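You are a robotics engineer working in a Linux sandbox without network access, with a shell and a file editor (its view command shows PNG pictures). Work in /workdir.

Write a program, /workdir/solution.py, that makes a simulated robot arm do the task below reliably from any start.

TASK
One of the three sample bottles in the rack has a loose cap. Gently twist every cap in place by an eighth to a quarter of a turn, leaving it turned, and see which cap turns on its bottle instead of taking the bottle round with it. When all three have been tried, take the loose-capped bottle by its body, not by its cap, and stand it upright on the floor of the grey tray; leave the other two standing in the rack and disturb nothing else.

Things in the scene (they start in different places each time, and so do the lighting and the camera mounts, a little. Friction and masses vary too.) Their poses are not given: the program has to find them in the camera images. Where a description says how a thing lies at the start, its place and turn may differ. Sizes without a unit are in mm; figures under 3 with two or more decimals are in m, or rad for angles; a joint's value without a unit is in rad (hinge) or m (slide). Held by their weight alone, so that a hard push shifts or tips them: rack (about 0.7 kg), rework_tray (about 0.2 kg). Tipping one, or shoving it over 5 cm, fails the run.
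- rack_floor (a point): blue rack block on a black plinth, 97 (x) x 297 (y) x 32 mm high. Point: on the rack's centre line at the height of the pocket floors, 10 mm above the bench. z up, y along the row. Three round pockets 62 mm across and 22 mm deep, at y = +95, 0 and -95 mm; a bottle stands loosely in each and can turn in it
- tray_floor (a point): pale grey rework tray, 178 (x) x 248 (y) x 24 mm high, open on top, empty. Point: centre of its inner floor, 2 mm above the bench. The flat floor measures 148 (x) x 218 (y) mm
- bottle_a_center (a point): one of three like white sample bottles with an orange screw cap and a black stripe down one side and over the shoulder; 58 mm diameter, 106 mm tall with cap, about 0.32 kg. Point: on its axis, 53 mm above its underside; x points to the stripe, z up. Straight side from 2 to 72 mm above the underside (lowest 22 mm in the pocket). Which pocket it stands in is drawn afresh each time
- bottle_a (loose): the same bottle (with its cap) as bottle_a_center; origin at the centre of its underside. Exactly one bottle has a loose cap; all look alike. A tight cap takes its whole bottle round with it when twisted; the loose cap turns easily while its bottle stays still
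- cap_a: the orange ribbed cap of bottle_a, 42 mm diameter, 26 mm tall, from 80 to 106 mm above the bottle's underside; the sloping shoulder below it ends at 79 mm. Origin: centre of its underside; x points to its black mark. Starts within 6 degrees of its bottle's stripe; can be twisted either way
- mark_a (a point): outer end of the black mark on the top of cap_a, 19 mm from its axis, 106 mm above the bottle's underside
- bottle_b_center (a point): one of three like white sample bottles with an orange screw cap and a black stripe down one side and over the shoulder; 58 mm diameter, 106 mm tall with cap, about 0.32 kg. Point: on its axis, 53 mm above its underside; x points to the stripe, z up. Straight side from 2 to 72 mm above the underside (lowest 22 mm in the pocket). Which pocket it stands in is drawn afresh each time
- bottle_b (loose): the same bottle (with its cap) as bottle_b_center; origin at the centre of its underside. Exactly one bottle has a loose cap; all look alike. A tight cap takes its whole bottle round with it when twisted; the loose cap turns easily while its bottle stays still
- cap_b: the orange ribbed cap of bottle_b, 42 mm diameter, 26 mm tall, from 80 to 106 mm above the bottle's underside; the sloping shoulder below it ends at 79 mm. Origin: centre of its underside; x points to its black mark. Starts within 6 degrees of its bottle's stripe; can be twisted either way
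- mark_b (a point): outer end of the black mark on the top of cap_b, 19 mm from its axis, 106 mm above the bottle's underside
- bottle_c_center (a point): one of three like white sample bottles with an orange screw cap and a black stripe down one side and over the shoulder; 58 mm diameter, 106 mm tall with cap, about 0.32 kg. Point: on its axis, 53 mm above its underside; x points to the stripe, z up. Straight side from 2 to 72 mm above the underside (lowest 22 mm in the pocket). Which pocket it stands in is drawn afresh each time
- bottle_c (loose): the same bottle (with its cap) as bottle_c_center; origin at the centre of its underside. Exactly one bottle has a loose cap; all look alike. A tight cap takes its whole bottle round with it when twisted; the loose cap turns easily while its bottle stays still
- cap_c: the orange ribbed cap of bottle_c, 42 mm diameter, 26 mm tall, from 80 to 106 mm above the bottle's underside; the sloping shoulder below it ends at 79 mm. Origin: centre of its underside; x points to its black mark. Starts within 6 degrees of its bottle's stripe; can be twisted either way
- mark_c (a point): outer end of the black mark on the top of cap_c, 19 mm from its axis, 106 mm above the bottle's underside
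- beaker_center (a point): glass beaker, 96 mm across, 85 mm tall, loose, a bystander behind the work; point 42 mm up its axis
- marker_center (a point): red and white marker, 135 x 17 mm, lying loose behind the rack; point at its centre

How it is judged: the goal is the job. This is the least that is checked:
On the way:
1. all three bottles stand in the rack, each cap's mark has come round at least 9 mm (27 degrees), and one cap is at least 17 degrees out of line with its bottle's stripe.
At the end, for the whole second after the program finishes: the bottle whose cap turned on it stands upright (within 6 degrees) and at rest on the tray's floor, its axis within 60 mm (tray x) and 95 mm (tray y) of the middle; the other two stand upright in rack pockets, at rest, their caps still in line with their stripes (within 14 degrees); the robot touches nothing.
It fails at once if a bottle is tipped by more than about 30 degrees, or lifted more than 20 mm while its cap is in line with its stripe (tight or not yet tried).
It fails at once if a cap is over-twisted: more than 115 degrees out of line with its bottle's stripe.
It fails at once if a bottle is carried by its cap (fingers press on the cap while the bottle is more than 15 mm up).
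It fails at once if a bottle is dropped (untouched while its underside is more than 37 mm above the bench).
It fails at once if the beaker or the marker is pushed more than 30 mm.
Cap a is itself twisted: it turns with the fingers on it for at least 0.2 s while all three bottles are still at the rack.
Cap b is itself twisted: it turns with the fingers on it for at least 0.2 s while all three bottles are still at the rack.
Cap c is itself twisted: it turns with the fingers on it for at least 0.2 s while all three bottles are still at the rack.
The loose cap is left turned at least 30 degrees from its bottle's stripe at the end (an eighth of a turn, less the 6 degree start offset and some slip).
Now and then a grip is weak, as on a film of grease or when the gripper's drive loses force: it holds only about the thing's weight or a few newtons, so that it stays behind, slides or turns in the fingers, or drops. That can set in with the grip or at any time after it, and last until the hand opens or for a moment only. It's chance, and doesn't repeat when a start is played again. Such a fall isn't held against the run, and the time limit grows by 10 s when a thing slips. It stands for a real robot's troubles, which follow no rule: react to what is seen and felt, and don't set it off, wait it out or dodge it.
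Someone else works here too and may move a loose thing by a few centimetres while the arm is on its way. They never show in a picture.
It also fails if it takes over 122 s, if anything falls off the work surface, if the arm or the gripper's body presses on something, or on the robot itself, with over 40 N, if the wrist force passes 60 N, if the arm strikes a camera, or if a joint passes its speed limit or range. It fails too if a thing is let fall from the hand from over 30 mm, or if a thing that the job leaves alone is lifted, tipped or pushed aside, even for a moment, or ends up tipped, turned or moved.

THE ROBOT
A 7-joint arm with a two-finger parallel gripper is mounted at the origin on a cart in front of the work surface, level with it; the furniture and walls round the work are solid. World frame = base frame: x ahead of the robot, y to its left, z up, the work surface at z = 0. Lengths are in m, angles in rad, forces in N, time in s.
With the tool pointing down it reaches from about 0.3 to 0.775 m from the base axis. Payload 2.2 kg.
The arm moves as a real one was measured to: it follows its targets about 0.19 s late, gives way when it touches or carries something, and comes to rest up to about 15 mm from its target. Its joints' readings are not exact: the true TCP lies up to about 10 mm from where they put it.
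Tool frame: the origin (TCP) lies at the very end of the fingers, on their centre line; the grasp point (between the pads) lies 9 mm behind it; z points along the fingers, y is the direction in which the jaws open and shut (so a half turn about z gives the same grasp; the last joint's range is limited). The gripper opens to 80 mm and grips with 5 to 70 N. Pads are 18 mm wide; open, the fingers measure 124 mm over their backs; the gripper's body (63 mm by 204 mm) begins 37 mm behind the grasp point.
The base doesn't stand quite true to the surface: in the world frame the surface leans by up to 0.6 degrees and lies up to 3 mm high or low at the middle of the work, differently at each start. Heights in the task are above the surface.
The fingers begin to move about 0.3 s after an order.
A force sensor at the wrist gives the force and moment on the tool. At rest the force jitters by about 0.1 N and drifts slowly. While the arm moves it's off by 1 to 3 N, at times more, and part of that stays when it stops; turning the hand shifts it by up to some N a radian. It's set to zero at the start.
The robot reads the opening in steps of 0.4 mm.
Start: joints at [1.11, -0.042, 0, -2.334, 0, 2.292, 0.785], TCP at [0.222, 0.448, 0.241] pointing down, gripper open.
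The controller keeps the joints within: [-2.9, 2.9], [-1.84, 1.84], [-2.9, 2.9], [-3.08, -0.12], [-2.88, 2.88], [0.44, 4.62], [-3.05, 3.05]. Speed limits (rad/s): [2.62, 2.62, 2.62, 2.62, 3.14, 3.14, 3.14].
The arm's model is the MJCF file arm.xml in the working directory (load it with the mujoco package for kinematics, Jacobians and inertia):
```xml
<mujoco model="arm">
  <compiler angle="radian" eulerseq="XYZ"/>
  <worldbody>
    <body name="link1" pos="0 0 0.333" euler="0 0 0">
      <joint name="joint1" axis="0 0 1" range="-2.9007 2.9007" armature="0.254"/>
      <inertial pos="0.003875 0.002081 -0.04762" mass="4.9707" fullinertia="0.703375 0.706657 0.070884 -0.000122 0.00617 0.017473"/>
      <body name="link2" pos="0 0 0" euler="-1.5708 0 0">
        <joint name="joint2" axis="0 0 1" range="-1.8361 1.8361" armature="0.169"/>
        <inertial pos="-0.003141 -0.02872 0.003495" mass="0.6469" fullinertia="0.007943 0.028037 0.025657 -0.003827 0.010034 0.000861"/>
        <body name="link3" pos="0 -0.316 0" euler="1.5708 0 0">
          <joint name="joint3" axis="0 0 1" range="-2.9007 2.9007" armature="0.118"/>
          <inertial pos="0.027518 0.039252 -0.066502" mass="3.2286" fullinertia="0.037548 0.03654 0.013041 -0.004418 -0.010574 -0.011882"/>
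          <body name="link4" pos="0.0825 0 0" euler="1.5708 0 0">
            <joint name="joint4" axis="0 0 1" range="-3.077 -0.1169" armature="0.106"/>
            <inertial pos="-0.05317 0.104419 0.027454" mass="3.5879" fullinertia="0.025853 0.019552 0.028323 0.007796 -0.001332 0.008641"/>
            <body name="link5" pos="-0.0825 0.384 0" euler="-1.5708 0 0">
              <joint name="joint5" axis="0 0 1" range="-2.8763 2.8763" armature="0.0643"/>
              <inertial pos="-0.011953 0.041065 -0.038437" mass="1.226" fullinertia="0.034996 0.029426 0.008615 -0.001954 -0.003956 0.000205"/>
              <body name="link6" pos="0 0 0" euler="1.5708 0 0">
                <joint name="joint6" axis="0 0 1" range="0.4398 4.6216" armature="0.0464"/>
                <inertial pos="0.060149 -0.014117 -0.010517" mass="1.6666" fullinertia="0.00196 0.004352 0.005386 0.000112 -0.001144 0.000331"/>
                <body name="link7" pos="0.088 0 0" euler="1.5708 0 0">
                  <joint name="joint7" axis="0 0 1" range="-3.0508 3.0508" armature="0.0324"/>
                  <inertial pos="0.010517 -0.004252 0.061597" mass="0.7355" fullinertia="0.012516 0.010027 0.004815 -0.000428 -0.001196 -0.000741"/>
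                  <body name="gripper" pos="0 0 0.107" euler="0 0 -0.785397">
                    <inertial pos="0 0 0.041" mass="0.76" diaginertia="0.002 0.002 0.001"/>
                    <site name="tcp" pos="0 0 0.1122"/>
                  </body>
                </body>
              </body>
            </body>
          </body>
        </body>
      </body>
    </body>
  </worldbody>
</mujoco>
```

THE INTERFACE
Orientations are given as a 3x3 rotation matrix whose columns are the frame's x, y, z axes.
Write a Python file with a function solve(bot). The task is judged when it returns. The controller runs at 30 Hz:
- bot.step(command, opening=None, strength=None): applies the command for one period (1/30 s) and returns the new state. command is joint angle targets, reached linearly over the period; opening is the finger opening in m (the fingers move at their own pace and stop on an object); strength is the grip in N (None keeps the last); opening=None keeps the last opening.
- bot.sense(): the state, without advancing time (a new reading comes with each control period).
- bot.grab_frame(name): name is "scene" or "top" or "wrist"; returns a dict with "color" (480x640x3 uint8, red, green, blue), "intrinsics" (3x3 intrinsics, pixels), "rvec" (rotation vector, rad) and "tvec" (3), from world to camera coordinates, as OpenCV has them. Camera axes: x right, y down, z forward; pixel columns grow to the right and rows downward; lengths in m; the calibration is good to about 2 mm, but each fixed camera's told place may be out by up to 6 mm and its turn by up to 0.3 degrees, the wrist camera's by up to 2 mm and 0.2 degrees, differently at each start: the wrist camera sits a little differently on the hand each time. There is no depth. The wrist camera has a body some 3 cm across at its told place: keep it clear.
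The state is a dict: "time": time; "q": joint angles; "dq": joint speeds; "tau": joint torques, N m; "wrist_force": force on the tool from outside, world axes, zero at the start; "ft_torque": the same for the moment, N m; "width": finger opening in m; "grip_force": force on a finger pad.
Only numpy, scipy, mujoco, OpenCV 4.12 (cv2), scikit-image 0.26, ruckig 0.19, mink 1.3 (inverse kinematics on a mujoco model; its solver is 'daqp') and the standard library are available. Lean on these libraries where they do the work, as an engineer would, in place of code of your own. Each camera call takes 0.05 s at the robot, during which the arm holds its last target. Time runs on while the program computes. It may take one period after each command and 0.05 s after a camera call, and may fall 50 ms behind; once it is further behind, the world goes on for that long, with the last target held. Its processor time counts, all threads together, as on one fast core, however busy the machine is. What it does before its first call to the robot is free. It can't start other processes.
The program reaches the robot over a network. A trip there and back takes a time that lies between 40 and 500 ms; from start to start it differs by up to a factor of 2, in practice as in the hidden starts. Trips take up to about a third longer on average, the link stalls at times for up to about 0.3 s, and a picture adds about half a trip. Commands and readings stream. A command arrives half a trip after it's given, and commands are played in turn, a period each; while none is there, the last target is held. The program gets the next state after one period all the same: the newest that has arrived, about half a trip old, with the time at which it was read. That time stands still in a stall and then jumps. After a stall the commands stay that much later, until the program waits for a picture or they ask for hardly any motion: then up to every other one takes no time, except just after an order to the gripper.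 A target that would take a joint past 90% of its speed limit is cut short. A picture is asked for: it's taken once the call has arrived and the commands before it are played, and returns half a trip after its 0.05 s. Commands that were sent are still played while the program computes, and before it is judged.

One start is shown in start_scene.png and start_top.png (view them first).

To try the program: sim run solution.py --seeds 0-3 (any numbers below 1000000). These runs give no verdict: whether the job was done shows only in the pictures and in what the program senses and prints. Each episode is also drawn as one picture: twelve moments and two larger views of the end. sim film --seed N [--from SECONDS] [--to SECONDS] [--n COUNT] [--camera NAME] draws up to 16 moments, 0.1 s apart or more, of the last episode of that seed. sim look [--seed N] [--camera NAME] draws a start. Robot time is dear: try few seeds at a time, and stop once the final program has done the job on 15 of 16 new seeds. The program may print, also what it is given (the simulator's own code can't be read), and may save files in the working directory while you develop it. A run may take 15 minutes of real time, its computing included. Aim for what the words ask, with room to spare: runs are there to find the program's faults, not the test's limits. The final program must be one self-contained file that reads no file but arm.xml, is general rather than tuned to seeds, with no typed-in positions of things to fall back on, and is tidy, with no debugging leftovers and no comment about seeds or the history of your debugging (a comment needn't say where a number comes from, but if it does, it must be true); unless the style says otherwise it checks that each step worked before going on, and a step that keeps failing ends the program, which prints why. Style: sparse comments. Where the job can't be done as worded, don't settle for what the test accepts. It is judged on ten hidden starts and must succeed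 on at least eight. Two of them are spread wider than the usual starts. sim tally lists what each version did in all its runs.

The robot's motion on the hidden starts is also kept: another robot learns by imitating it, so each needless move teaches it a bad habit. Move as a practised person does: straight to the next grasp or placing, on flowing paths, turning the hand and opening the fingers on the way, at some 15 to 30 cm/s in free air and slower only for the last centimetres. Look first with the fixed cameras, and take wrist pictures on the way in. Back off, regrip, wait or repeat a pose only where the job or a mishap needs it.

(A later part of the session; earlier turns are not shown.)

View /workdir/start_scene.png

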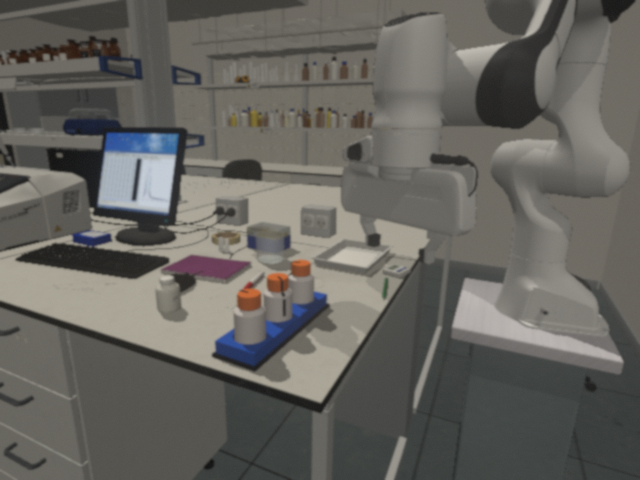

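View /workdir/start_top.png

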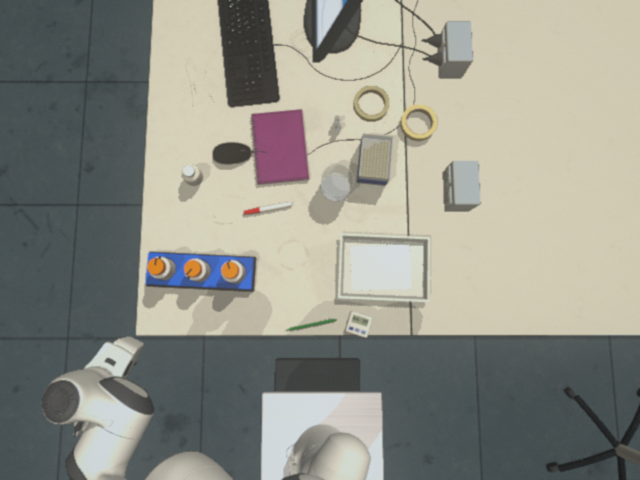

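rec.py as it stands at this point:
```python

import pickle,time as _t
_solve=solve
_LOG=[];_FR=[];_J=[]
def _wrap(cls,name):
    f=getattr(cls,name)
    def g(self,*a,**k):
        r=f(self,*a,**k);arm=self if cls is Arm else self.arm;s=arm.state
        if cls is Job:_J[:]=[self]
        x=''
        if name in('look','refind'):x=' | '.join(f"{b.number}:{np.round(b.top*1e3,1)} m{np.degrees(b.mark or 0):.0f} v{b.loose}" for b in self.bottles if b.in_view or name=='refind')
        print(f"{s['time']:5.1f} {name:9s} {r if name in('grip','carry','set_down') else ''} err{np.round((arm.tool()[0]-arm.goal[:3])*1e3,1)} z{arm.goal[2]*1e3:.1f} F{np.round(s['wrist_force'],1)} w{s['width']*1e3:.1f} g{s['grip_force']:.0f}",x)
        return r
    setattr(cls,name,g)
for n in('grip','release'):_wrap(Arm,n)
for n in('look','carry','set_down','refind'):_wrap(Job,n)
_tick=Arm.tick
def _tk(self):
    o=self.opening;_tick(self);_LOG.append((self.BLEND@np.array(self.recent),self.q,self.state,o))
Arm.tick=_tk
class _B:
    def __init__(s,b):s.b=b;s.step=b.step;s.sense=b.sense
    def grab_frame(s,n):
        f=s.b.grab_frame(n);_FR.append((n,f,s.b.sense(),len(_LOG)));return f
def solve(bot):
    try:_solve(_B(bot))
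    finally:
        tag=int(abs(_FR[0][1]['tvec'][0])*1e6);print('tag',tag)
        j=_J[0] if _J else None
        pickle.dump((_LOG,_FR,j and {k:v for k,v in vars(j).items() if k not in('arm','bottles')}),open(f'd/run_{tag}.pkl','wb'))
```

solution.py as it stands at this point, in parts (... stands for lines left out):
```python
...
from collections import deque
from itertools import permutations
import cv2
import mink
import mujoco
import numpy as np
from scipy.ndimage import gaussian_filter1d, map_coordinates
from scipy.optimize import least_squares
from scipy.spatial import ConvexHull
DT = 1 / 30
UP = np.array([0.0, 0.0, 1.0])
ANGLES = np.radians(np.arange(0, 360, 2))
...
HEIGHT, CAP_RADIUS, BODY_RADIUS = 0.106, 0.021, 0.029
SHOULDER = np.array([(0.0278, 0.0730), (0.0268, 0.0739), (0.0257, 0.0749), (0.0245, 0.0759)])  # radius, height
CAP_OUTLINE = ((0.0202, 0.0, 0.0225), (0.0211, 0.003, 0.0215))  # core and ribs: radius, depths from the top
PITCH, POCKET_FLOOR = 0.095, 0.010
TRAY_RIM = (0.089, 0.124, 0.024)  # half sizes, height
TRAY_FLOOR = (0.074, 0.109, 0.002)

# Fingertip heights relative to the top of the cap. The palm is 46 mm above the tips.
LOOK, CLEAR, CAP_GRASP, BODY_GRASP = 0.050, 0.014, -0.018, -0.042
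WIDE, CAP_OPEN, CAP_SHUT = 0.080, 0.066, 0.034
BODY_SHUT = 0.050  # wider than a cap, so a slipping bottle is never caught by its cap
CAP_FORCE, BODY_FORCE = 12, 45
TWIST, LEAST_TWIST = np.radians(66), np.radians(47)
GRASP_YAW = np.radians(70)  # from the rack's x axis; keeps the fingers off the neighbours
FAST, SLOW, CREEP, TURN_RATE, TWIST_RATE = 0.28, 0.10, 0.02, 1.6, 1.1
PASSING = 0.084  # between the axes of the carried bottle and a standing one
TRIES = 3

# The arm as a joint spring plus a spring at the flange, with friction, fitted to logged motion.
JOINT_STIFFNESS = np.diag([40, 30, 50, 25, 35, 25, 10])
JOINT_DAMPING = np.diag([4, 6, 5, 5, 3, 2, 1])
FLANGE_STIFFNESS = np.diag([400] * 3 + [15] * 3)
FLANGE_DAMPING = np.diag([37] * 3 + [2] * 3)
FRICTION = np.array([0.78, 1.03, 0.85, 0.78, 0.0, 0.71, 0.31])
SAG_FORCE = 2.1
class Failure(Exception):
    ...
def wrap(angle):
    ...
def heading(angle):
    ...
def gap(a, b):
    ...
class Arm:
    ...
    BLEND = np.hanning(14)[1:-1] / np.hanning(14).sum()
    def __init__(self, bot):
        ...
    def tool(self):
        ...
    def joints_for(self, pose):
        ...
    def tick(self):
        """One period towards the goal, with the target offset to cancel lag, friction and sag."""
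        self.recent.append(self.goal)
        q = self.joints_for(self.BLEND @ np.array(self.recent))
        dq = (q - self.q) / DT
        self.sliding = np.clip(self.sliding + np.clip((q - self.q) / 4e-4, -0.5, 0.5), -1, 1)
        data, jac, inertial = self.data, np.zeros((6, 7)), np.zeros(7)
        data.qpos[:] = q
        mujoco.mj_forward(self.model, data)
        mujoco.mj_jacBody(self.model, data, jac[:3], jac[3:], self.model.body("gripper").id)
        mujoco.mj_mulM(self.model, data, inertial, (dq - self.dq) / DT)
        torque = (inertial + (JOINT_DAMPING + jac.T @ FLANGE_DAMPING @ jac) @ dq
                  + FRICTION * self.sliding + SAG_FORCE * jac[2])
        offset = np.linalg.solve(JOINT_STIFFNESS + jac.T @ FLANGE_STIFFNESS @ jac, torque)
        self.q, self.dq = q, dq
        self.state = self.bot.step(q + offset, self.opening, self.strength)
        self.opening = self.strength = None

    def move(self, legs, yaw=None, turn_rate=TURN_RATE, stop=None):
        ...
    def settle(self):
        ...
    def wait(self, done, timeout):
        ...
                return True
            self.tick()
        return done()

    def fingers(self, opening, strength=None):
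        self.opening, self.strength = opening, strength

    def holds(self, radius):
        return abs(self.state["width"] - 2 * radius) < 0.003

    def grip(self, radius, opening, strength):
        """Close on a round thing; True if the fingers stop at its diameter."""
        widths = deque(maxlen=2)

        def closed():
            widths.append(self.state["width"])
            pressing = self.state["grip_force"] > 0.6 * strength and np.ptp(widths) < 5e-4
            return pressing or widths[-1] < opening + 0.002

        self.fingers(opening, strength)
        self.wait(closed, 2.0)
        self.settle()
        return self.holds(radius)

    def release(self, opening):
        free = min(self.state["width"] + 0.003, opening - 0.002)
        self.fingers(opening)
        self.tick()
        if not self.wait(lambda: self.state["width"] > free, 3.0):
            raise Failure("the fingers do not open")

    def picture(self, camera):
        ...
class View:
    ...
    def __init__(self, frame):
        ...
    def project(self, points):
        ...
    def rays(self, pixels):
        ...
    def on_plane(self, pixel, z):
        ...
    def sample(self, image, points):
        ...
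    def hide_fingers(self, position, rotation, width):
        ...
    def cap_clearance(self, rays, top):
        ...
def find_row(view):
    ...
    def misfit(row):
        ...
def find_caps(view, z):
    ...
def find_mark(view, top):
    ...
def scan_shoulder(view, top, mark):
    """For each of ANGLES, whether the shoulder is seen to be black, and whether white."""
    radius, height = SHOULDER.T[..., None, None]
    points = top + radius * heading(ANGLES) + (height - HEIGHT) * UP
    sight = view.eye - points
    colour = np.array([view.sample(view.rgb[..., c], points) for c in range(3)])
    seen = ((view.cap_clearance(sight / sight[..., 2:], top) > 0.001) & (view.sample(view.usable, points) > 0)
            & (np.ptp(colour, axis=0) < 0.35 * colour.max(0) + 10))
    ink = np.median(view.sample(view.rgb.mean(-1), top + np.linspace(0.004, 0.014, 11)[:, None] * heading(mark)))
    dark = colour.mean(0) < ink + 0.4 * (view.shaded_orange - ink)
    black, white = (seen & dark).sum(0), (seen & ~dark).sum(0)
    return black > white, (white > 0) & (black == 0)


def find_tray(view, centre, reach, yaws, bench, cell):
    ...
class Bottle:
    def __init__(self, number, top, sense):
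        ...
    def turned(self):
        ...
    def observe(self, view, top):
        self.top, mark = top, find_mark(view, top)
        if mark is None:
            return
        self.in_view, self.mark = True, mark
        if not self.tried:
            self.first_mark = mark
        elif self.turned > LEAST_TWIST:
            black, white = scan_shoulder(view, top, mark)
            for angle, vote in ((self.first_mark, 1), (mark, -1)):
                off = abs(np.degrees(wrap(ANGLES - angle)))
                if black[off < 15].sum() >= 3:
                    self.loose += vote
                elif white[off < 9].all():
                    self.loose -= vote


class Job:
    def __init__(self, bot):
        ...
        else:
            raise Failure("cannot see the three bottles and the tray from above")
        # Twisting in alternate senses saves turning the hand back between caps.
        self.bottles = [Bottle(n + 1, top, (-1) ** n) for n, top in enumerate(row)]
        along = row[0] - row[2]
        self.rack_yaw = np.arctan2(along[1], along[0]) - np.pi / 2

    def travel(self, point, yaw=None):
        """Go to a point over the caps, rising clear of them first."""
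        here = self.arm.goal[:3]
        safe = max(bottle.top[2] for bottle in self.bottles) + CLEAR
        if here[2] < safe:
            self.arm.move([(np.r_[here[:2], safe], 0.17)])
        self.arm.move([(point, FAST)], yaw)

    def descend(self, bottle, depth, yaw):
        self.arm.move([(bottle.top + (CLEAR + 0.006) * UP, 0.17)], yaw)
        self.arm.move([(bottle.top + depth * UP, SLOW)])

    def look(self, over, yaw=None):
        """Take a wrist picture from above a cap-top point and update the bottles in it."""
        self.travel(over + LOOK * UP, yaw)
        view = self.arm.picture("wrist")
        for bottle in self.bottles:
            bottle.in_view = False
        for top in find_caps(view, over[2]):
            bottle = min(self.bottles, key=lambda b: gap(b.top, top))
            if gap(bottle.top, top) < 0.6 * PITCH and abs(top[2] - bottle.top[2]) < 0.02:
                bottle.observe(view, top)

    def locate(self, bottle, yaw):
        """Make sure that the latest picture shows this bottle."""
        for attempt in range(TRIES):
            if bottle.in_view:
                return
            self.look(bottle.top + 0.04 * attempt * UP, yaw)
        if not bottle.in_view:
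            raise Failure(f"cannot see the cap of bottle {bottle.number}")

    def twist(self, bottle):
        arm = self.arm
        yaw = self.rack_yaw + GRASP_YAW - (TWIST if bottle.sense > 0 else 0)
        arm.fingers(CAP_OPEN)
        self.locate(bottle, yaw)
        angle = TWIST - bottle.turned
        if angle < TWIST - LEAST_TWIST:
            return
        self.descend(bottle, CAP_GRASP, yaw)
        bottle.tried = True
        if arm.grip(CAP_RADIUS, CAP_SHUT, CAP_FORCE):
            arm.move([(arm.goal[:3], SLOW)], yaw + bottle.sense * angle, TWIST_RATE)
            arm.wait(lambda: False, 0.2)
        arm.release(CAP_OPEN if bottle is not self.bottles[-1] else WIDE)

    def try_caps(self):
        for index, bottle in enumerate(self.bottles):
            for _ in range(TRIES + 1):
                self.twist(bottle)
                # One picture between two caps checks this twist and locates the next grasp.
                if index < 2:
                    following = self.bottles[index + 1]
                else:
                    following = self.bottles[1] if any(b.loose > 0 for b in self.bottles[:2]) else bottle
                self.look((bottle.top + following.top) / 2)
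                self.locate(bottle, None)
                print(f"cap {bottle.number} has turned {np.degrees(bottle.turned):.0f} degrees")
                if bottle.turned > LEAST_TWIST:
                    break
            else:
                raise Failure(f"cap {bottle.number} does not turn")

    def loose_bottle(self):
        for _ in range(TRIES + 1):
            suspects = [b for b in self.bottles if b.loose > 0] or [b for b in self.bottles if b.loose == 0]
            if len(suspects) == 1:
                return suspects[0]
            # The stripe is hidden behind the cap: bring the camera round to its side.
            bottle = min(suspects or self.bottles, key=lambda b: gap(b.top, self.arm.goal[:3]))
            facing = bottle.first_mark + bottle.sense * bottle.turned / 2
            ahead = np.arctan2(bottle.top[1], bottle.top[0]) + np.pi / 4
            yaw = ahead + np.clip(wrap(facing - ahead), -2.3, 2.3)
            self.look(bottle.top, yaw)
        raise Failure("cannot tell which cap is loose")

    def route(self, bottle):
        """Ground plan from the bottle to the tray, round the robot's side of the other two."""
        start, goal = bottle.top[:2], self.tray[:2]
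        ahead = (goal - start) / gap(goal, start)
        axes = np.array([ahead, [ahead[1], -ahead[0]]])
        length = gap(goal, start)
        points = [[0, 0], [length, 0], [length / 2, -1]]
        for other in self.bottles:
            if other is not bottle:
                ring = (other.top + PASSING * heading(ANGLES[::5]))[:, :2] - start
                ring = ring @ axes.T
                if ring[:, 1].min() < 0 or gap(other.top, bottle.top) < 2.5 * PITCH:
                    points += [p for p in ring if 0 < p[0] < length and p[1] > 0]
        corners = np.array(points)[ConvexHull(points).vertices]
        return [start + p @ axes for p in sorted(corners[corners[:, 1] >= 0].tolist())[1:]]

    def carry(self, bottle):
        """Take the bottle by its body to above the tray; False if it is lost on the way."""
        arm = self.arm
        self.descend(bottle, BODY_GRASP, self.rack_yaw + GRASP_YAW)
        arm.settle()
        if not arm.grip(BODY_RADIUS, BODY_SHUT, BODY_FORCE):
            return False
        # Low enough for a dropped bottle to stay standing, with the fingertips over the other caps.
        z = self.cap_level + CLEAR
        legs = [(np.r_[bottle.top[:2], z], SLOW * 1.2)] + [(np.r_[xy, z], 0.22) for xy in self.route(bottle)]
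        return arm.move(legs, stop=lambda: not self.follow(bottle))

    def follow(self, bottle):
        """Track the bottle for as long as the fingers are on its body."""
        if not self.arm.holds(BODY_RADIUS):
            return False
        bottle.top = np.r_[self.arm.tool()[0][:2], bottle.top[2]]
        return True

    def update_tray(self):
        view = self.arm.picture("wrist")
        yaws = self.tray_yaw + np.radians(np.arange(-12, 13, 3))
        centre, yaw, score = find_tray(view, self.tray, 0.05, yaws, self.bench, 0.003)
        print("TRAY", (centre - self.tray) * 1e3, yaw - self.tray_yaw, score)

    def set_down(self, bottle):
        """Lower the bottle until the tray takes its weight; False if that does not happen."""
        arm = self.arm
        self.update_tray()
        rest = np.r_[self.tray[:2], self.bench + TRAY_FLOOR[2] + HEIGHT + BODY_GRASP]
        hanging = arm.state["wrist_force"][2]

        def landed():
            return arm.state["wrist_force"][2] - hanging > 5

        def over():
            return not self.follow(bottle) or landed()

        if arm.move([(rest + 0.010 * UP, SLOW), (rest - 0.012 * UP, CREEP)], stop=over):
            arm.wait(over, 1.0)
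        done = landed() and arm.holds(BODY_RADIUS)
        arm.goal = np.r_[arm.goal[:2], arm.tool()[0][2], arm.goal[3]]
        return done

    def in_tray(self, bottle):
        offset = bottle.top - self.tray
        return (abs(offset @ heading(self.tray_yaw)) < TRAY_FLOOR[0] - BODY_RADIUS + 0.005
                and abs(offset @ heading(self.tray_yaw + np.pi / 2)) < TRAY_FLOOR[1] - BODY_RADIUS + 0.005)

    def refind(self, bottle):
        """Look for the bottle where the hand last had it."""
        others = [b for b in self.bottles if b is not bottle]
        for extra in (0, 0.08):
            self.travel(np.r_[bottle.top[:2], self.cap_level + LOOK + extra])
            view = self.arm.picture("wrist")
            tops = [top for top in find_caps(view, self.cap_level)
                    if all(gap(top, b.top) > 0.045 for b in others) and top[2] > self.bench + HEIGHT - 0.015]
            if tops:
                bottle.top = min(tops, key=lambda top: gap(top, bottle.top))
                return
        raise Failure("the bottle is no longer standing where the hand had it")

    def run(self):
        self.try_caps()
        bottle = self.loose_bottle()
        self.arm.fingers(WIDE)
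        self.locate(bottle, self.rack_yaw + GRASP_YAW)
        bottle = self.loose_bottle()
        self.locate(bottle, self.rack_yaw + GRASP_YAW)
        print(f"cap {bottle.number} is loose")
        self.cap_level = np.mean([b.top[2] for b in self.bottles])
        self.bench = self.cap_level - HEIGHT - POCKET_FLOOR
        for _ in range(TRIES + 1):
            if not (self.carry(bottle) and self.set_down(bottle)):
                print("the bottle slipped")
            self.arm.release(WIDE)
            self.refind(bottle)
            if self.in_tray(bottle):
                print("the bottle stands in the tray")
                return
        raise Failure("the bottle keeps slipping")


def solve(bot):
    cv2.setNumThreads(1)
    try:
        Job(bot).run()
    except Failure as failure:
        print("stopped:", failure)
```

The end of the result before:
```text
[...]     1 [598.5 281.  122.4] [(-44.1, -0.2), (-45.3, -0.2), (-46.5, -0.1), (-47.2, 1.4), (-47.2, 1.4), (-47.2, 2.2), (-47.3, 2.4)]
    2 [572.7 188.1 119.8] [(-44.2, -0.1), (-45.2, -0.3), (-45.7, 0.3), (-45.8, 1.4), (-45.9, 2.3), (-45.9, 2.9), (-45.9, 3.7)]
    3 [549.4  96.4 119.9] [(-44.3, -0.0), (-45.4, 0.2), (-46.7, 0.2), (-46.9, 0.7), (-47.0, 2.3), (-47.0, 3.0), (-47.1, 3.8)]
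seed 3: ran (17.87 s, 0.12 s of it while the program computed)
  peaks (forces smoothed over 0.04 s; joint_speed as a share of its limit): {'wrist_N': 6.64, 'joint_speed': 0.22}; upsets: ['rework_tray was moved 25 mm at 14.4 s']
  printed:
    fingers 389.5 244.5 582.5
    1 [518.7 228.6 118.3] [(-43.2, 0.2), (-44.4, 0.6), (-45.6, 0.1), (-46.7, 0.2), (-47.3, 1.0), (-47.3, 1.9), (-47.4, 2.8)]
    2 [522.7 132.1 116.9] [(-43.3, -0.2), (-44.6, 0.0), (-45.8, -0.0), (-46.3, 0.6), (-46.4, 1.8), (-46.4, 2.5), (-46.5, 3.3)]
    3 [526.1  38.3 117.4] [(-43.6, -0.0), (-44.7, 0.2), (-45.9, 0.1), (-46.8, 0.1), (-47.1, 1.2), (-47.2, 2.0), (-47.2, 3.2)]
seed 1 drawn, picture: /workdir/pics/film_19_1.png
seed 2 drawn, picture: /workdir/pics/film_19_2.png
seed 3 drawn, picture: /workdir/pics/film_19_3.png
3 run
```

```bash
cd /workdir; python - <<'E'
s=open('solution.py').read()
def rep(a,b):
    global s
    assert a in s,a
    s=s.replace(a,b)
rep('-0.018, -0.042','-0.018, -0.043')
rep('PASSING = 0.084','PASSING = 0.080')
rep('FAST, SLOW, CREEP, TURN_RATE, TWIST_RATE = 0.28, 0.10, 0.02, 1.6, 1.1','FAST, BRISK, SLOW, CREEP = 0.27, 0.18, 0.10, 0.02\nTURN_RATE, TWIST_RATE = 1.6, 1.1')
rep('np.clip(self.sliding + np.clip','np.clip(0.93 * self.sliding + np.clip')
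rep('top) > 0.001) & (view','top) > 0.0015) & (view')
a=s.index('    def holds(');b=s.index('    def release(')
s=s[:a]+'''    def grip(self, radius, opening, strength):
        """Close on a round thing; True if the fingers stop at its diameter and press on it."""
        widths = deque(maxlen=2)

        def pressing():
            return self.state["grip_force"] > 0.6 * strength

        def closed():
            widths.append(self.state["width"])
            return (pressing() and np.ptp(widths) < 5e-4) or widths[-1] < opening + 0.001

        self.fingers(opening, strength)
        self.wait(closed, 2.0)
        self.settle()
        return pressing() and abs(self.state["width"] - 2 * radius) < 0.004

'''+s[b:]
a=s.index('    def travel(')
s=s[:a]+'''    def travel(self, point, yaw=None):
        """Go to a point over the caps, rising clear of them first."""
        here = self.arm.goal[:3]
        safe = max(bottle.top[2] for bottle in self.bottles) + CLEAR
        if here[2] < safe:
            self.arm.move([(np.r_[here[:2], safe], BRISK)])
        self.arm.move([(point, FAST)], yaw)

    def descend(self, bottle, depth, yaw):
        heights = ((0.022, BRISK), (depth + 0.02, BRISK), (depth, SLOW))
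        self.arm.move([(bottle.top + height * UP, speed) for height, speed in heights], yaw)

    def look(self, over, yaw=None):
        """Take a wrist picture from above a cap-top point and update the bottles from it."""
        self.travel(over + LOOK * UP, yaw)
        view = self.arm.picture("wrist")
        shifts = []
        for bottle in self.bottles:
            bottle.in_view = False
        for top in find_caps(view, self.bottles[1].top[2]):
            bottle = min(self.bottles, key=lambda b: gap(b.top, top))
            if gap(bottle.top, top) < 0.7 * PITCH and abs(top[2] - bottle.top[2]) < 0.025:
                shift = top - bottle.top
                if bottle.observe(view, top):
                    shifts.append(shift)
        for bottle in self.bottles:
            if shifts and not bottle.in_view:
                bottle.top = bottle.top + np.mean(shifts, axis=0)

    def locate(self, bottle, yaw=None):
        """Make sure that the latest picture shows this bottle."""
        for attempt in range(TRIES):
            if not bottle.in_view:
                self.look(bottle.top + 0.04 * attempt * UP, yaw)
        if not bottle.in_view:
            raise Failure(f"cannot see the cap of bottle {bottle.number}")

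    def twist(self, bottle):
        arm = self.arm
        yaw = self.rack_yaw + GRASP_YAW - (TWIST if bottle.sense > 0 else 0)
        arm.fingers(CAP_OPEN)
        self.locate(bottle, yaw)
        self.descend(bottle, CAP_GRASP, yaw)
        if arm.grip(CAP_RADIUS, CAP_SHUT, CAP_FORCE):
            bottle.tried = True
            arm.move([(arm.goal[:3], SLOW)], yaw + bottle.sense * (TWIST - bottle.turned), TWIST_RATE)
        arm.release(WIDE if bottle is self.bottles[-1] else CAP_OPEN)

    def try_cap(self, bottle, following):
        """Twist a cap; one picture on the way to the following bottle checks it and finds that one."""
        for _ in range(TRIES):
            self.twist(bottle)
            self.look((bottle.top + following.top) / 2)
            self.locate(bottle)
            print(f"cap {bottle.number} has turned {np.degrees(bottle.turned):.0f} degrees")
            if bottle.turned > LEAST_TWIST:
                return
        raise Failure(f"cap {bottle.number} does not turn")

    def find_loose(self):
        for _ in range(TRIES + 2):
            suspects = [b for b in self.bottles if b.loose > 0] or [b for b in self.bottles if b.loose == 0]
            bottle = min(suspects or self.bottles, key=lambda b: gap(b.top, self.arm.goal[:3]))
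            if len(suspects) != 1:
                # The stripe is hidden behind the cap: bring the camera round to its side.
                middle = self.rack_yaw + np.radians(50)
                facing = bottle.first_mark + bottle.sense * bottle.turned / 2
                self.look(bottle.top, middle + np.clip(wrap(facing - middle), -1.5, 1.5))
            elif bottle.in_view:
                return bottle
            else:
                self.locate(bottle, self.grasp_yaw(bottle))
        raise Failure("cannot tell which cap is loose")

    def others(self, bottle):
        return [other for other in self.bottles if other is not bottle]

    def grasp_yaw(self, bottle):
        """Jaws across the row, or along it for a bottle that has come to stand beside it."""
        offset = min((bottle.top - other.top for other in self.others(bottle)), key=np.linalg.norm)
        if abs(offset @ heading(self.rack_yaw)) > 0.045 and np.linalg.norm(offset) < 0.15:
            return self.rack_yaw
        return np.clip(self.arm.goal[3], self.rack_yaw + GRASP_YAW, self.rack_yaw + np.pi - GRASP_YAW)

    def route(self, bottle):
        """Shortest way to the tray round the robot's side of the other bottles."""
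        axes = np.array([heading(self.rack_yaw - np.pi / 2), -heading(self.rack_yaw)])
        goal = axes @ (self.tray - bottle.top)
        axes[0] *= np.sign(goal[0])
        goal[0] = abs(goal[0])
        rings = np.vstack([(other.top + PASSING * heading(ANGLES[::5]) - bottle.top) @ axes.T
                           for other in self.others(bottle)])
        rings = [p for p in rings if 0 < p[0] < goal[0] and p[1] * goal[0] > goal[1] * p[0]]
        points = np.array([[0, 0], *rings, goal])
        corners = points[ConvexHull(points).vertices] if rings else points
        return [(bottle.top + p @ axes)[:2] for p in sorted(corners.tolist())[1:]]

    def holding(self, bottle):
        """Whether the fingers still have the bottle; keeps track of it while they do."""
        if self.arm.state["width"] < BODY_SHUT + 0.002:
            return False
        bottle.top = np.r_[self.arm.tool()[0][:2], bottle.top[2]]
        return True

    def carry(self, bottle):
        """Take the bottle by its body to above the tray; False if it is lost on the way."""
        arm = self.arm
        self.descend(bottle, BODY_GRASP, self.grasp_yaw(bottle))
        if not arm.grip(BODY_RADIUS, BODY_SHUT, BODY_FORCE):
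            return False
        # Low enough for a dropped bottle to stay standing, with the fingertips over the caps.
        z = self.cap_level + CLEAR
        legs = [(np.r_[bottle.top[:2], z], 0.7 * BRISK)] + [(np.r_[xy, z], 0.8 * FAST) for xy in self.route(bottle)]
        return arm.move(legs, stop=lambda: not self.holding(bottle))

    def update_tray(self, view):
        yaws = self.tray_yaw + np.radians(np.arange(-15, 16, 3))
        centre, yaw, score = find_tray(view, self.tray, 0.06, yaws, self.bench, 0.003)
        if score > 0.2:
            self.tray, self.tray_yaw = centre, yaw

    def set_down(self, bottle):
        """Lower the bottle until the tray's floor takes its weight; False if it is lost first."""
        arm = self.arm
        for _ in range(TRIES):
            self.update_tray(arm.picture("wrist"))
            rest = np.r_[self.tray[:2], self.bench + TRAY_FLOOR[2] + HEIGHT + BODY_GRASP]
            hanging, forces = arm.state["wrist_force"][2], deque(maxlen=3)

            def stopped():
                forces.append(arm.state["wrist_force"][2] - hanging)
                return not self.holding(bottle) or min(forces) > 4.5

            legs = [(rest + 0.035 * UP, BRISK), (rest + 0.010 * UP, SLOW), (rest - 0.020 * UP, CREEP)]
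            if arm.move(legs, stop=stopped):
                arm.wait(stopped, 0.8)
            if not self.holding(bottle):
                return False
            z = arm.tool()[0][2]
            if z < rest[2] + 0.016:
                arm.goal = np.r_[arm.goal[:2], z, arm.goal[3]]
                return True
            self.travel(np.r_[self.tray[:2], self.cap_level + CLEAR])
        raise Failure("something keeps the bottle off the tray's floor")

    def find_again(self, bottle):
        """Rise and look for the bottle where the hand last had it; returns the picture."""
        for extra in (0, 0.09):
            self.travel(np.r_[bottle.top[:2], self.cap_level + LOOK + extra])
            view = self.arm.picture("wrist")
            tops = [top for top in find_caps(view, self.cap_level) if top[2] > self.bench + HEIGHT - 0.015
                    and all(gap(top, other.top) > 0.045 for other in self.others(bottle))]
            if tops:
                bottle.top = min(tops, key=lambda top: gap(top, bottle.top))
                return view
        raise Failure("the bottle is not standing where the hand last had it")

    def in_tray(self, bottle):
        offset = bottle.top - self.tray
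        return (abs(offset @ heading(self.tray_yaw)) < TRAY_FLOOR[0] - BODY_RADIUS - 0.005
                and abs(offset @ heading(self.tray_yaw + np.pi / 2)) < TRAY_FLOOR[1] - BODY_RADIUS - 0.005)

    def run(self):
        first, second, third = self.bottles
        self.try_cap(first, second)
        self.try_cap(second, third)
        self.try_cap(third, second if first.loose > 0 or second.loose > 0 else third)
        bottle = self.find_loose()
        print(f"cap {bottle.number} is loose")
        self.cap_level = np.mean([b.top[2] for b in self.bottles])
        self.bench = self.cap_level - HEIGHT - POCKET_FLOOR
        for _ in range(TRIES + 1):
            placed = self.carry(bottle) and self.set_down(bottle)
            self.arm.release(WIDE)
            view = self.find_again(bottle)
            if not placed:
                print("the grip on the bottle failed")
                if gap(bottle.top, self.tray) < TRAY_FLOOR[1]:
                    self.update_tray(view)
            if self.in_tray(bottle):
                print("the bottle stands in the tray")
                return
        raise Failure("the bottle keeps slipping from the fingers")


def solve(bot):
    cv2.setNumThreads(1)
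    try:
        Job(bot).run()
    except Failure as failure:
        print("stopped:", failure)
'''
rep('''        self.top, mark = top, find_mark(view, top)
        if mark is None:
            return
        self.in_view, self.mark = True, mark
''','''        """Take in one sighting of the cap; False if its mark cannot be made out."""
        mark = find_mark(view, top)
        if mark is None:
            return False
        self.in_view, self.top, self.mark = True, top, mark
''')
rep('''                    self.loose -= vote
''','''                    self.loose -= vote
        return True
''')
open('solution.py','w').write(s)
r=open('rec.py').read().replace('refind','find_again')
r=r.replace("_tick=Arm.tick","""_ft=find_tray
def find_tray(v,c,*a):
    r=_ft(v,c,*a);print('      tray',np.round(r[0]*1e3),np.round((r[0]-c)*1e3)[:2],round(np.degrees(r[1])),round(r[2],2));return r
_ss=scan_shoulder
def scan_shoulder(v,t,m):
    b,w=_ss(v,t,m)
    if b.any():print('      stripe',round(np.degrees(np.angle(np.exp(1j*ANGLES[b]).sum()))%360),b.sum(),'mark',round(np.degrees(m)))
    return b,w
_tick=Arm.tick""")
r=r.replace("        print(f\"{s['time']","        if name not in('release','carry') or r is False:print(f\"{s['time']")
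open('rec.py','w').write(r)
E
cat solution.py rec.py > dev.py; sim run dev.py --seeds 3-8
```

```text
seed 3: ran (26.77 s, 0.13 s of it while the program computed)
  peaks (forces smoothed over 0.04 s; joint_speed as a share of its limit): {'wrist_N': 7.39, 'joint_speed': 0.35}; upsets: ['rework_tray was moved 25 mm at 20.1 s']
  printed:
          tray [ 462. -245.    2.] [ -71. -249.] -6 0.81
      2.8 look       err[ 0.5 -0.3 -0.8] z166.0 F[ 0.  -0.8 -0.1] w65.9 g0 1:[520.9 229.  118.9] m164 v0
      4.2 grip      True err[ 0.  -0.4 -0.1] z100.9 F[ 0.3 -1.1  0.2] w41.7 g12 
          stripe 178 1 mark 228
      7.3 look       err[-0.6 -1.7 -0.1] z168.9 F[-0.3  0.  -0.3] w65.9 g0 1:[518.5 226.7 117.3] m228 v0 | 2:[524.  134.2 119.6] m6 v0
    cap 1 has turned 64 degrees
      8.9 grip      True err[ 0.  -0.8 -0.3] z101.6 F[-0.7 -0.5 -0.6] w41.7 g12 
          stripe 7 6 mark 302
     12.0 look       err[-1.1 -1.3 -0.4] z169.0 F[ 0.4 -0.7 -0.4] w65.9 g0 2:[523.9 132.6 118.2] m302 v2 | 3:[529.1  39.3 118.4] m242 v0
    cap 2 has turned 64 degrees
     13.5 grip      True err[-0.2 -0.4 -0.4] z100.4 F[-0.5 -1.8  1.3] w41.7 g12 
          stripe 5 6 mark 304
     16.6 look       err[0.5 1.1 0.9] z168.3 F[-0.3  0.  -0.2] w79.9 g0 2:[521.5 132.1 117. ] m304 v3 | 3:[528.1  38.8 119.1] m306 v0
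    cap 3 has turned 64 degrees
    cap 2 is loose
     18.4 grip      True err[0.6 0.3 0.3] z74.0 F[-0.6 -0.2  0.6] w56.9 g45 
          tray [ 449. -252.    3.] [-13.  -8.] -6 0.26
     23.2 set_down  True err[-1.7  1.3  0. ] z64.8 F[-1.1  0.7  1.4] w56.9 g45 
     25.3 find_again  err[0.2 0.1 1.6] z167.5 F[-0.1  0.2 -0.1] w79.9 g0 1:[517.  225.2 116.3] m228 v0 | 2:[ 446.2 -250.5  107.8] m304 v3 | 3:[528.1  38.8 119.1] m306 v0
    the bottle stands in the tray
    tag 28066
seed 4: ran (25.3 s, 0.15 s of it while the program computed)
  peaks (forces smoothed over 0.04 s; joint_speed as a share of its limit): {'wrist_N': 9.03, 'joint_speed': 0.35}
  printed:
          tray [481. -98.   2.] [-77. -93.] -10 0.77
      2.4 look       err[ 0.  -1.3 -0.5] z166.0 F[0.2 3.  0.1] w65.9 g0 1:[520.6 413.1 121.2] m232 v0
      3.8 grip      True err[ 0.1 -1.5  0.4] z103.2 F[0.6 4.1 0.5] w41.7 g12 
      7.1 look       err[-0.1 -2.3  0.2] z171.2 F[ 0.   0.4 -0.1] w65.9 g0 1:[517.7 411.1 119.8] m300 v0 | 2:[495.6 322.5 122.2] m296 v0
    cap 1 has turned 68 degrees
      8.7 grip      True err[-0.4 -1.7 -0.2] z104.2 F[-0.3  0.8 -0. ] w41.7 g12 
          stripe 232 7 mark 232
     11.7 look       err[-1.  -2.4  0.1] z171.6 F[ 0.4  3.1 -0.1] w65.9 g0 2:[495.9 321.3 120.2] m232 v-2 | 3:[472.1 230.3 121.5] m330 v0
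    cap 2 has turned 64 degrees
     13.3 grip      True err[-1.1 -1.5 -1. ] z103.5 F[0.4 3.9 0.3] w41.7 g12 
          stripe 335 8 mark 40
          stripe 234 7 mark 234
     16.2 look       err[0.2 0.3 2.2] z171.5 F[-0.3  0.4 -0.1] w79.9 g0 2:[493.2 321.8 119. ] m234 v-4 | 3:[468.8 229.8 120.5] m40 v2
    cap 3 has turned 70 degrees
    cap 3 is loose
     17.7 grip      True err[ 0.3 -0.2  0.6] z77.5 F[ 0.6  0.  -0.1] w56.5 g45 
          tray [ 487. -102.    5.] [ 5. -4.] -10 0.31
     21.9 set_down  True err[-0.7  1.   0. ] z70.9 F[-2.   0.9  2.2] w56.5 g45 
     23.9 find_again  err[0.5 0.2 1.7] z169.2 F[-0.2  0.2 -0. ] w79.9 g0 1:[515.6 410.1 118. ] m300 v0 | 2:[493.2 321.8 119. ] m234 v-4 | 3:[ 484.9 -101.2  112.6] m40 v2
    the bottle stands in the tray
    tag 30147
seed 5: ran (33.15 s, 0.17 s of it while the program computed)
  peaks (forces smoothed over 0.04 s; joint_speed as a share of its limit): {'wrist_N': 6.54, 'joint_speed': 0.5}
  printed:
          tray [ 433. -322.    2.] [-111. -323.] -14 0.79
      2.1 look       err[ 0.3 -0.9 -0.7] z166.0 F[ 2.1 -0.7 -0.1] w65.9 g0 1:[454.1 418.7 121.8] m258 v0
      3.4 grip      True err[ 0.  -1.3 -0.1] z103.8 F[ 1.9 -0.6 -0.1] w41.7 g12 
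      6.4 look       err[ 0.1 -2.2  0.6] z171.8 F[ 0.2 -0.  -0.1] w65.9 g0 1:[451.1 418.1 120.8] m324 v0 | 2:[439.6 328.  121.7] m194 v0
    cap 1 has turned 66 degrees
      7.9 grip      True err[-0.5 -1.5 -0.5] z103.7 F[-0.9 -0.2  0.6] w41.7 g12 
     10.8 look       err[-0.8 -2.2  0.4] z171.4 F[ 2.2 -0.3 -0.1] w65.9 g0 2:[439.7 325.7 119.9] m128 v0 | 3:[428.9 231.4 119.3] m114 v0
    cap 2 has turned 66 degrees
     12.3 grip      True err[-0.8 -1.1 -0.9] z101.3 F[ 2.2 -0.4 -0.6] w41.7 g12 
          stripe 181 6 mark 178
     15.1 look       err[ 0.6 -0.4  2.3] z169.3 F[ 0.1 -0.1 -0.2] w79.9 g0 3:[426.3 229.8 118.7] m178 v-2
    cap 3 has turned 64 degrees
          stripe 125 6 mark 126
     16.7 look       err[ 0.3  0.2 -0.1] z169.3 F[-1.2 -1.7  0.1] w79.9 g0 2:[436.4 326.  119.8] m126 v-2
     17.9 look       err[ 0.7 -0.1 -0.1] z168.9 F[-0.9 -1.4 -0.3] w79.9 g0 1:[450.3 417.9 121.4] m324 v0
    cap 1 is loose
     19.3 grip      True err[ 0.4 -0.5  0.9] z78.4 F[ 0.2 -0.3 -0.8] w56.9 g45 
     20.0 carry     False err[ 36.2  13.3 -41.8] z135.9 F[-1.8 -1.3 -1.1] w51.9 g0 
     21.6 find_again  err[ 1.  -0.5  0.4] z171.9 F[-1.3 -0.5  0.4] w79.9 g0 1:[450.3 418.  121.3] m324 v0 | 2:[438.2 327.9 122.3] m126 v-2 | 3:[427.3 233.5 121.8] m178 v-2
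    the grip on the bottle failed
     23.1 grip      True err[ 0.5 -0.6  0.9] z78.3 F[ 0.  -0.7 -0.5] w56.9 g45 
          tray [ 429. -339.    8.] [ -4. -17.] -14 0.3
     29.8 set_down  True err[-1.3  1.5  0. ] z65.0 F[-2.5 -0.3  2.4] w56.9 g45 
     31.7 find_again  err[0.2 0.5 1.4] z171.9 F[-0.9 -1.1 -0.2] w79.9 g0 1:[ 426.7 -337.6  105.8] m324 v0 | 2:[438.2 327.9 122.3] m126 v-2 | 3:[427.3 233.5 121.8] m178 v-2
    the bottle stands in the tray
    tag 29098
seed 6: ran (25.03 s, 0.15 s of it while the program computed)
  peaks (forces smoothed over 0.04 s; joint_speed as a share of its limit): {'wrist_N': 8.29, 'joint_speed': 0.35}
  printed:
          tray [ 514. -342.    2.] [ -18. -336.] 2 0.77
      2.6 look       err[ 0.5 -0.2 -0.9] z166.0 F[ 1.7 -2.5  0. ] w65.9 g0 1:[518.5 201.1 124.2] m98 v0
      3.9 grip      True err[ 0.2 -0.5 -0.3] z106.2 F[ 1.9 -1.7 -0. ] w41.7 g12 
          stripe 163 6 mark 162
      6.9 look       err[-0.5 -1.6  0.3] z174.2 F[0.  0.1 0.1] w65.9 g0 1:[516.6 199.1 122.7] m162 v-2 | 2:[508.7 106.7 125.3] m290 v0
    cap 1 has turned 64 degrees
      8.4 grip      True err[ 0.  -0.7 -0.7] z107.3 F[-1.2  0.2  1. ] w41.7 g12 
     11.3 look       err[-1.2 -1.2 -0.2] z174.6 F[ 1.4 -2.7  0.3] w65.9 g0 2:[508.2 105.8 123.2] m224 v-1 | 3:[500.6  12.5 124.1] m128 v0
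    cap 2 has turned 66 degrees
     12.8 grip      True err[-0.4 -0.1 -0.9] z106.1 F[ 1.6 -3.3  1.1] w41.7 g12 
          stripe 123 6 mark 192
          stripe 230 7 mark 226
     15.6 look       err[ 0.7 -0.2  2.3] z174.1 F[-0.1  0.2 -0.2] w79.9 g0 2:[506.  105.8 121.5] m226 v-3 | 3:[499.2  11.1 123.2] m192 v1
    cap 3 has turned 64 degrees
    cap 3 is loose
     17.1 grip      True err[0.5 0.5 0.3] z80.2 F[ 0.3 -0.1 -0.1] w56.9 g27 
          tray [ 517. -348.    8.] [ 3. -6.] -1 0.31
     21.5 set_down  True err[-0.8  2.   0. ] z73.2 F[-0.9  1.3  1.7] w56.5 g45 
     23.6 find_again  err[0.7 0.5 1.5] z171.7 F[-0.   0.  -0.3] w79.9 g0 1:[514.5 198.2 120.4] m162 v-2 | 2:[506.  105.8 121.5] m226 v-3 | 3:[ 515.  -347.   115.4] m192 v1
    the bottle stands in the tray
    tag 1431
seed 7: ran (27.18 s, 0.12 s of it while the program computed)
  peaks (forces smoothed over 0.04 s; joint_speed as a share of its limit): {'wrist_N': 6.1, 'joint_speed': 0.35}
  printed:
          tray [ 499. -291.    2.] [ -31. -270.] -14 0.84
      2.3 look       err[ 0.4 -0.6 -1.1] z166.0 F[-0.3 -1.9 -0.1] w65.9 g0 1:[455.3 287.7 123.6] m6 v0
      3.7 grip      True err[-0.2 -0.8 -0.8] z105.6 F[-1.1 -2.6  0.1] w41.7 g12 
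          stripe 75 6 mark 72
      6.7 look       err[-0.4 -2.   0.7] z173.6 F[ 0.2 -0.1  0.2] w65.9 g0 1:[451.9 286.1 122.2] m72 v-2 | 2:[437.7 193.8 123.3] m274 v0
    cap 1 has turned 66 degrees
      8.2 grip      True err[-0.4 -1.  -1.1] z105.3 F[ 0.1 -0.6 -0.2] w41.7 g12 
          stripe 269 6 mark 210
     11.2 look       err[-1.3 -1.7  0.3] z173.1 F[-0.3 -2.1  0.1] w65.9 g0 2:[437.4 193.  121.7] m210 v1 | 3:[422.1  99.7 121. ] m112 v0
    cap 2 has turned 64 degrees
     13.0 grip      True err[-0.5 -0.5 -1.4] z103.0 F[-0.  -1.9 -0.8] w41.7 g12 
          stripe 174 7 mark 176
     16.5 look       err[0.5 0.4 0.8] z171.4 F[ 0.2 -0.3 -0. ] w79.9 g0 2:[434.8 192.5 120.9] m212 v1 | 3:[420.2  99.7 121.9] m176 v-2
    cap 3 has turned 64 degrees
    cap 2 is loose
     18.2 grip      True err[ 0.7 -0.1  0. ] z77.9 F[-0.6 -0.2  1.1] w56.5 g45 
          tray [ 499. -303.    7.] [  0. -12.] -14 0.3
     23.7 set_down  True err[-1.2  1.1  0. ] z67.6 F[-0.8  0.6  1.3] w56.5 g45 
     25.8 find_again  err[0.4 0.1 1.5] z171.2 F[ 0.1 -0.1 -0.2] w79.9 g0 1:[449.8 285.4 120.6] m72 v-2 | 2:[ 496.2 -301.6  110.6] m212 v1 | 3:[420.2  99.7 121.9] m176 v-2
    the bottle stands in the tray
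    tag 4939
seed 8: ran (27.28 s, 0.13 s of it while the program computed)
  peaks (forces smoothed over 0.04 s; joint_speed as a share of its limit): {'wrist_N': 6.02, 'joint_speed': 0.35}; upsets: ['rework_tray was moved 16 mm at 21.8 s']
  printed:
          tray [ 526. -166.    2.] [ -22. -159.] -6 0.77
      2.2 look       err[ 0.4 -0.4 -0.8] z166.0 F[-1.6  2.9  0. ] w65.9 g0 1:[468.2 296.  120.4] m342 v0
      3.6 grip      True err[ 0.1 -0.6 -0.3] z102.4 F[-1.3  3.2  0.1] w41.7 g12 
          stripe 47 6 mark 50
      6.7 look       err[-0.1 -1.8  0.3] z170.4 F[ 1.1 -0.4 -0.2] w65.9 g0 1:[466.  293.7 118.5] m50 v-1 | 2:[480.2 202.  121.7] m322 v0
    cap 1 has turned 68 degrees
      8.2 grip      True err[ 0.2 -0.7 -0.5] z103.7 F[ 0.9 -0.5 -0.1] w41.7 g12 
          stripe 256 7 mark 256
     11.0 look       err[-0.6 -1.5 -0. ] z170.9 F[-1.8  3.  -0.1] w65.9 g0 2:[480.4 201.1 119.7] m256 v-2 | 3:[497.9 108.  120.8] m282 v0
    cap 2 has turned 66 degrees
     12.4 grip      True err[-0.3 -0.5 -0.7] z102.8 F[-1.4  3.2 -0.7] w41.7 g12 
          stripe 259 6 mark 260
     15.2 look       err[ 0.4 -0.4  1. ] z170.8 F[ 1.1 -0.3  0.1] w79.9 g0 2:[477.7 199.2 118. ] m260 v-4 | 3:[495.8 106.3 119.9] m348 v0
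    cap 3 has turned 66 degrees
    cap 3 is loose
     16.6 grip      True err[0.6 0.3 0.4] z76.9 F[-0.1 -0.4  1.1] w56.5 g45 
     17.2 carry     False err[ -3.9  39.8 -37.6] z132.1 F[ 0.5 -0.5  0.9] w51.1 g0 
     18.9 find_again  err[0.7 1.3 1.4] z168.1 F[ 0.8 -0.4  0. ] w79.9 g0 1:[464.5 291.4 116.5] m50 v-1 | 2:[477.7 199.2 118. ] m260 v-4 | 3:[494.7 107.3 119.8] m348 v0
    the grip on the bottle failed
     20.3 grip      True err[0.9 0.2 0.6] z76.8 F[ 1.8 -1.4 -0.5] w56.5 g45 
          tray [ 529. -199.    4.] [  3. -33.] -6 0.29
     24.1 set_down  True err[-1.2  0.5  0. ] z70.5 F[-0.2  0.3  2.4] w56.5 g45 
     25.9 find_again  err[ 0.3 -0.2  1.6] z168.1 F[ 0.9 -0.2 -0.3] w79.9 g0 1:[464.5 291.4 116.5] m50 v-1 | 2:[477.7 199.2 118. ] m260 v-4 | 3:[ 525.4 -198.6  113. ] m348 v0
    the bottle stands in the tray
    tag 25892
seed 3 drawn, picture: /workdir/pics/film_25_3.png
seed 4 drawn, picture: /workdir/pics/film_25_4.png
seed 5 drawn, picture: /workdir/pics/film_25_5.png
seed 6 drawn, picture: /workdir/pics/film_25_6.png
seed 7 drawn, picture: /workdir/pics/film_25_7.png
seed 8 drawn, picture: /workdir/pics/film_25_8.png
6 run
```

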